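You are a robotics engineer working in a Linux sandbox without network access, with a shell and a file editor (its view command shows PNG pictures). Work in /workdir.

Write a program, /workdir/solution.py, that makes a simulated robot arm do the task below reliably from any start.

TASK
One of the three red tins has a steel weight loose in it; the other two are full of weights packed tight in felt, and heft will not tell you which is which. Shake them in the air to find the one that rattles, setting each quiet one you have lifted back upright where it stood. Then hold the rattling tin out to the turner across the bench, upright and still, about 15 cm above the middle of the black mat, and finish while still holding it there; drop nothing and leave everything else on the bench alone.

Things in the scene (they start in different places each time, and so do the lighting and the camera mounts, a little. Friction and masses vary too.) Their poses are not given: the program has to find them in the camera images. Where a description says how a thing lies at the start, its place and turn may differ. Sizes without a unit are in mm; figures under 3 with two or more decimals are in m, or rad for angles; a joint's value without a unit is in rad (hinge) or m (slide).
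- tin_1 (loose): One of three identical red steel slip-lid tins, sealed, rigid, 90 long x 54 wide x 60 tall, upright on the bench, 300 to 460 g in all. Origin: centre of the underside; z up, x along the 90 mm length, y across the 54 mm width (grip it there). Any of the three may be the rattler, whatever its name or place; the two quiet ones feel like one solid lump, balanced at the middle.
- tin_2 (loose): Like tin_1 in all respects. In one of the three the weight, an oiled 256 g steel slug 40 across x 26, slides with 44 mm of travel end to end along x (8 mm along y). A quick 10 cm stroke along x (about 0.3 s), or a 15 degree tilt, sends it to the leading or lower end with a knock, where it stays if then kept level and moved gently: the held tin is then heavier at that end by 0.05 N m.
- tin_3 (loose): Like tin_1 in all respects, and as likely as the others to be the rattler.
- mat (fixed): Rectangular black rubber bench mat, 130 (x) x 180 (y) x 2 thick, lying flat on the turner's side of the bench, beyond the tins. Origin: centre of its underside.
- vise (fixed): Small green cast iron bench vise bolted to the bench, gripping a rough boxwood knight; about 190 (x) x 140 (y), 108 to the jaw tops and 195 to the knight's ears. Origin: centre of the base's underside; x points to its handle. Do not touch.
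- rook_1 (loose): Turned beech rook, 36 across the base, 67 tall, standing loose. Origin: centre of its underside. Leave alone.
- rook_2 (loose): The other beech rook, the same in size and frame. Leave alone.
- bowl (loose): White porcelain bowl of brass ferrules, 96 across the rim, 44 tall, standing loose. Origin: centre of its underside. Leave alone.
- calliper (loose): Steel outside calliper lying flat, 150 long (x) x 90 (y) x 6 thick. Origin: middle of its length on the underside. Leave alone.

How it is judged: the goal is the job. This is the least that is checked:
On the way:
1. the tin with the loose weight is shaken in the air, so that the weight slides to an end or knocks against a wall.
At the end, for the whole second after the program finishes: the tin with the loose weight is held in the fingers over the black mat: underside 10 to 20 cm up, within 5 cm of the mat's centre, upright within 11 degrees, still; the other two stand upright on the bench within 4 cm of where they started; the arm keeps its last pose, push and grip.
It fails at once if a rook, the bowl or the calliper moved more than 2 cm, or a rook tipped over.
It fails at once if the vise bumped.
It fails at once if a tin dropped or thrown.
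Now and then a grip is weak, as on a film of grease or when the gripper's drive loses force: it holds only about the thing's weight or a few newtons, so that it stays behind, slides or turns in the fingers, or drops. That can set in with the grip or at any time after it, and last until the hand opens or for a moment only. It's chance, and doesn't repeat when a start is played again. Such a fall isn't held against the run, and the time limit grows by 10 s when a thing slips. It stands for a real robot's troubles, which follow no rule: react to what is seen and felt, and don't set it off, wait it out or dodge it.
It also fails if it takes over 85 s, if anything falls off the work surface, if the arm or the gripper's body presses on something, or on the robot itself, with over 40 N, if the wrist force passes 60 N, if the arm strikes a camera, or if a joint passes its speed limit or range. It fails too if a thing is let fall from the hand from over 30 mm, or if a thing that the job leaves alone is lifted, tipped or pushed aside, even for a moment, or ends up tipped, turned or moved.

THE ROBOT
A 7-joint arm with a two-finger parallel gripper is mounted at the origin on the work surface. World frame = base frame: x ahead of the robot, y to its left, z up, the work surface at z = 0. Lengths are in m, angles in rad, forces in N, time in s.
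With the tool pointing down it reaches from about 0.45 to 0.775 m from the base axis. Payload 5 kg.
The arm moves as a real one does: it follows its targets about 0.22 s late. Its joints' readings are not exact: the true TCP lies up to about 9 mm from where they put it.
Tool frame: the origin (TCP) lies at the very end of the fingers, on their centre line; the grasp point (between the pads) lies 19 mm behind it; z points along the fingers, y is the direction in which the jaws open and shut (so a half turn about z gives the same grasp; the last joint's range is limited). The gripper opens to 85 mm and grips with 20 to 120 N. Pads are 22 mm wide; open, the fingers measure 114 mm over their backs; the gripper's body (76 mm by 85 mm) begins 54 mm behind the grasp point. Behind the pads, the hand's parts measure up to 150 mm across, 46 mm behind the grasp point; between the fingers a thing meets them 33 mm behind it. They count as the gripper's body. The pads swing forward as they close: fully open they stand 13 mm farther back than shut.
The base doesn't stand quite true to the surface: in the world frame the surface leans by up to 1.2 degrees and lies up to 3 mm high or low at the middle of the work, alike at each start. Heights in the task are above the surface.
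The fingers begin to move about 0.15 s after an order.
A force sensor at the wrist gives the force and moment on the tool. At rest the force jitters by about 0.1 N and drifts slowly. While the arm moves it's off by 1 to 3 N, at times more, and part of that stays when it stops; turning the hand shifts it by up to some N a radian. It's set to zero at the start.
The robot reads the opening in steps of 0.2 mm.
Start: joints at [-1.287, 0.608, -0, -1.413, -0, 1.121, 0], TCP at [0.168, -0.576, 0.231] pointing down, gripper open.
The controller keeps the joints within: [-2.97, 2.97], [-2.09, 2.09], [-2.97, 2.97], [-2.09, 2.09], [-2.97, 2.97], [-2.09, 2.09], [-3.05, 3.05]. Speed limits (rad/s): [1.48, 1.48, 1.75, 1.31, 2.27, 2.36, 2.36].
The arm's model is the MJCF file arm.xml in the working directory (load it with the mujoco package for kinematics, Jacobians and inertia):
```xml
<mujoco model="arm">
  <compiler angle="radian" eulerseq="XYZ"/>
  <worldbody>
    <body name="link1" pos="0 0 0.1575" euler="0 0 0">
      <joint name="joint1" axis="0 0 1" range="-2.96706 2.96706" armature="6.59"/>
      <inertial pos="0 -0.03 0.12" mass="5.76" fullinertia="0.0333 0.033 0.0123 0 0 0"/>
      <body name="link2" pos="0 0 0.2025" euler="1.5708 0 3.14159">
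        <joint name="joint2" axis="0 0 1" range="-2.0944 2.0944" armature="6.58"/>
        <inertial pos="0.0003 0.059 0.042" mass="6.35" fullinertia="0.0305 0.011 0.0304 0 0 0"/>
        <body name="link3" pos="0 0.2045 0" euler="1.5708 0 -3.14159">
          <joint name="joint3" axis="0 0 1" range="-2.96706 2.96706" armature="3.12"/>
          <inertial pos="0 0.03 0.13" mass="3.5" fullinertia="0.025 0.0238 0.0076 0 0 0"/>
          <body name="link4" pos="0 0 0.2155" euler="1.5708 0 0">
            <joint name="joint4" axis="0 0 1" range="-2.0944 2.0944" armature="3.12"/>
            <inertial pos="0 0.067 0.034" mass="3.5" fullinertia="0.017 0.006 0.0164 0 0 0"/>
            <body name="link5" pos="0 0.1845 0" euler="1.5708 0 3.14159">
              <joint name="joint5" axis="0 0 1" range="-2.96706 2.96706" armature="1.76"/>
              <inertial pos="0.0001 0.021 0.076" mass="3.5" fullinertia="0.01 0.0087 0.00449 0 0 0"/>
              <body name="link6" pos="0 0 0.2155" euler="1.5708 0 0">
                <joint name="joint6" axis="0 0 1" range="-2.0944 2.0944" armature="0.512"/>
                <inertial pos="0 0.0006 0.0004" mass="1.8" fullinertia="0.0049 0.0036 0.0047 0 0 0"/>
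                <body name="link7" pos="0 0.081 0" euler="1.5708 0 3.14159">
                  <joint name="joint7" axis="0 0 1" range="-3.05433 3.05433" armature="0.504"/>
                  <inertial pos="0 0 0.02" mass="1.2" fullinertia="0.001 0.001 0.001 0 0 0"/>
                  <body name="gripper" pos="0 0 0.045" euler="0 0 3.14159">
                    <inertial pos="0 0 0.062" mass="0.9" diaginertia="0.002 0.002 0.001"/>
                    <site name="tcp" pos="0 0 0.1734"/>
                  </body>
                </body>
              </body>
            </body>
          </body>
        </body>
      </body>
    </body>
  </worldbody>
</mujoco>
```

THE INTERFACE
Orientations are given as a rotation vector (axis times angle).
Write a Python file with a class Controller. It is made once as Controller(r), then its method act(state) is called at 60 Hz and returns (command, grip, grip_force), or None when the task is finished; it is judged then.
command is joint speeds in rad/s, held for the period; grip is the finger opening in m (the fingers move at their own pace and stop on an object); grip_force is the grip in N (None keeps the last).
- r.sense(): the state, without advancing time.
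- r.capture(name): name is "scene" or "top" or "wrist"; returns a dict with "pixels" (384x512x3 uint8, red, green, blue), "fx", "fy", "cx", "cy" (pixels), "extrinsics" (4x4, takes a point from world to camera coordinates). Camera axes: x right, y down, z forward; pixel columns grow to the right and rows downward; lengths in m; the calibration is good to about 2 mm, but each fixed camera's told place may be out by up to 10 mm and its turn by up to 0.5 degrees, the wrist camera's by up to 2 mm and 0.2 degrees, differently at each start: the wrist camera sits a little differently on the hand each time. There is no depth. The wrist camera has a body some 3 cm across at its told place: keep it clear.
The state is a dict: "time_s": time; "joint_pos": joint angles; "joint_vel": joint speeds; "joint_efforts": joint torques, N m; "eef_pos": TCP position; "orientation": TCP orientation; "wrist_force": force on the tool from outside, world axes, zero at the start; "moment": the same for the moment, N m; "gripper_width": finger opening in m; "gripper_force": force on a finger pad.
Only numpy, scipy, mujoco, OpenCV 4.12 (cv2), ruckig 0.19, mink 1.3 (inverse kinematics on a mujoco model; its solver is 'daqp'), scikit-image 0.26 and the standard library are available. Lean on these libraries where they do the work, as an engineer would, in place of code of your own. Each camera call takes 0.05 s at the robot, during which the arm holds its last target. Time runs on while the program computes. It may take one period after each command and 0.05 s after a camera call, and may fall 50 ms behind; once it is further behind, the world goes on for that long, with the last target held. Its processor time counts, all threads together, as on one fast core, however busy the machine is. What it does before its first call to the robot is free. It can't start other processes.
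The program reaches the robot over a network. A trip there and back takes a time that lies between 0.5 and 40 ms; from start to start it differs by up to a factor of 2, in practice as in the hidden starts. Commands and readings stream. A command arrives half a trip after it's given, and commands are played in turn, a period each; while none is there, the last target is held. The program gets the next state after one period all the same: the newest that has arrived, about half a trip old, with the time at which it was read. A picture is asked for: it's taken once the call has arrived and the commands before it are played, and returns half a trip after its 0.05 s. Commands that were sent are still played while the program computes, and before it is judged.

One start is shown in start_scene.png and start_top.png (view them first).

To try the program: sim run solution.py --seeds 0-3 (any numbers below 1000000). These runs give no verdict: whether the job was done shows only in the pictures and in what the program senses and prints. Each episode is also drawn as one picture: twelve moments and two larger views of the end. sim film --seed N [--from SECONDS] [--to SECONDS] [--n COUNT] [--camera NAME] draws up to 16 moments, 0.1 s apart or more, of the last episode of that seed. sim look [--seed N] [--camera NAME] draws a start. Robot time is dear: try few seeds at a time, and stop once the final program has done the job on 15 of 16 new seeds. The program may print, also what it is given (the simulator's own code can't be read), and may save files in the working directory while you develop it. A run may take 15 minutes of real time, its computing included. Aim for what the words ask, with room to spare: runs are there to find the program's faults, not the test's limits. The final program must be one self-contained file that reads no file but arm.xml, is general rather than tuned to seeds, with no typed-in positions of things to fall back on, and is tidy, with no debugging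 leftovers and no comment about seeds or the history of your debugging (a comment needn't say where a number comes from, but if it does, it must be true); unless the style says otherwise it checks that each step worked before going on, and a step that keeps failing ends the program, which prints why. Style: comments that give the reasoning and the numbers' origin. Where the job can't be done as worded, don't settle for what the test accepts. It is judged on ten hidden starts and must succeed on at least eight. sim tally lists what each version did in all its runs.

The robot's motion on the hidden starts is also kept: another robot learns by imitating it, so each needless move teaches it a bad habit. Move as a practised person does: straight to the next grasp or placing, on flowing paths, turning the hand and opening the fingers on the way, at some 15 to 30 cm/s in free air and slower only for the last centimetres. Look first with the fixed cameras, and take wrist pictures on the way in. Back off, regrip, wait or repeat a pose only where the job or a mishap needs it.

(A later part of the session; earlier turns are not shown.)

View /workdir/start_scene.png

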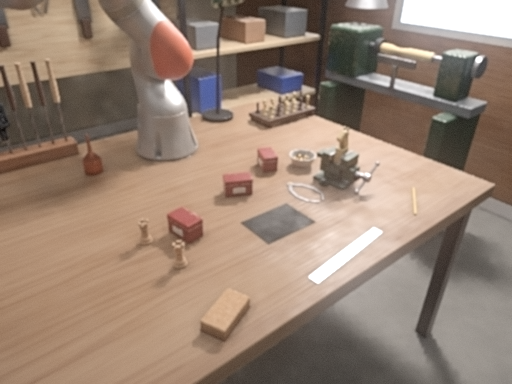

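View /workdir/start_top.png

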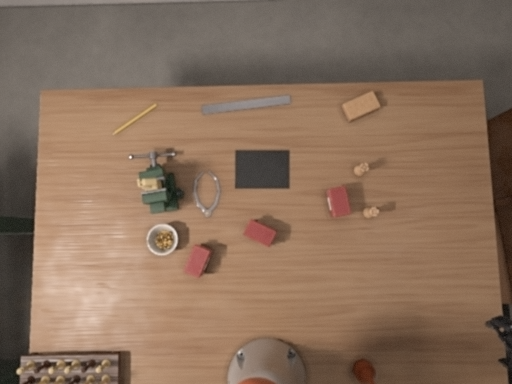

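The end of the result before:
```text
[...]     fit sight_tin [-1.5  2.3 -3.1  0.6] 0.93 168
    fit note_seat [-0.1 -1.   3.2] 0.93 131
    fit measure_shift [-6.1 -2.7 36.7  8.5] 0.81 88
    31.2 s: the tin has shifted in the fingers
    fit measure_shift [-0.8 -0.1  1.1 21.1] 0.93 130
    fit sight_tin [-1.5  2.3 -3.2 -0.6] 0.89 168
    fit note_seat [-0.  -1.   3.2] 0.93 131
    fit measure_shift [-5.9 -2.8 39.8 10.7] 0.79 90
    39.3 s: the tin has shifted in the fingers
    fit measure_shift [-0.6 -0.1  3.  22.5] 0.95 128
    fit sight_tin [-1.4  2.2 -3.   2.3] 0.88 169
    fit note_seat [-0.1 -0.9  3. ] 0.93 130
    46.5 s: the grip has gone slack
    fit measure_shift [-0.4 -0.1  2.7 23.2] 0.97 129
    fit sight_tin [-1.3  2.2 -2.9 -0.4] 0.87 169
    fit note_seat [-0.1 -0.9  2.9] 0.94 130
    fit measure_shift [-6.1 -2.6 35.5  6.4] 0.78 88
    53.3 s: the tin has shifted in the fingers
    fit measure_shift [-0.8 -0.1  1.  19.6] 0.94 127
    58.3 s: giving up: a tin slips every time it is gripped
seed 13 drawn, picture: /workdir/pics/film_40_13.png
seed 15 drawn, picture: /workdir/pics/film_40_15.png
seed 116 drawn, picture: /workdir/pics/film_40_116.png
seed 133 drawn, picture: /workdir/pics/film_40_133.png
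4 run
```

```bash
cd /workdir; python show.py 13 14 18; cp m2.png m3.png; python show.py 133 20 32; python -c "
import cv2,numpy as np
cv2.imwrite('m2.png',np.vstack([cv2.imread('m3.png'),cv2.imread('m2.png')]))"
```

View /workdir/m2.png

View /workdir/pics/film_40_133.png

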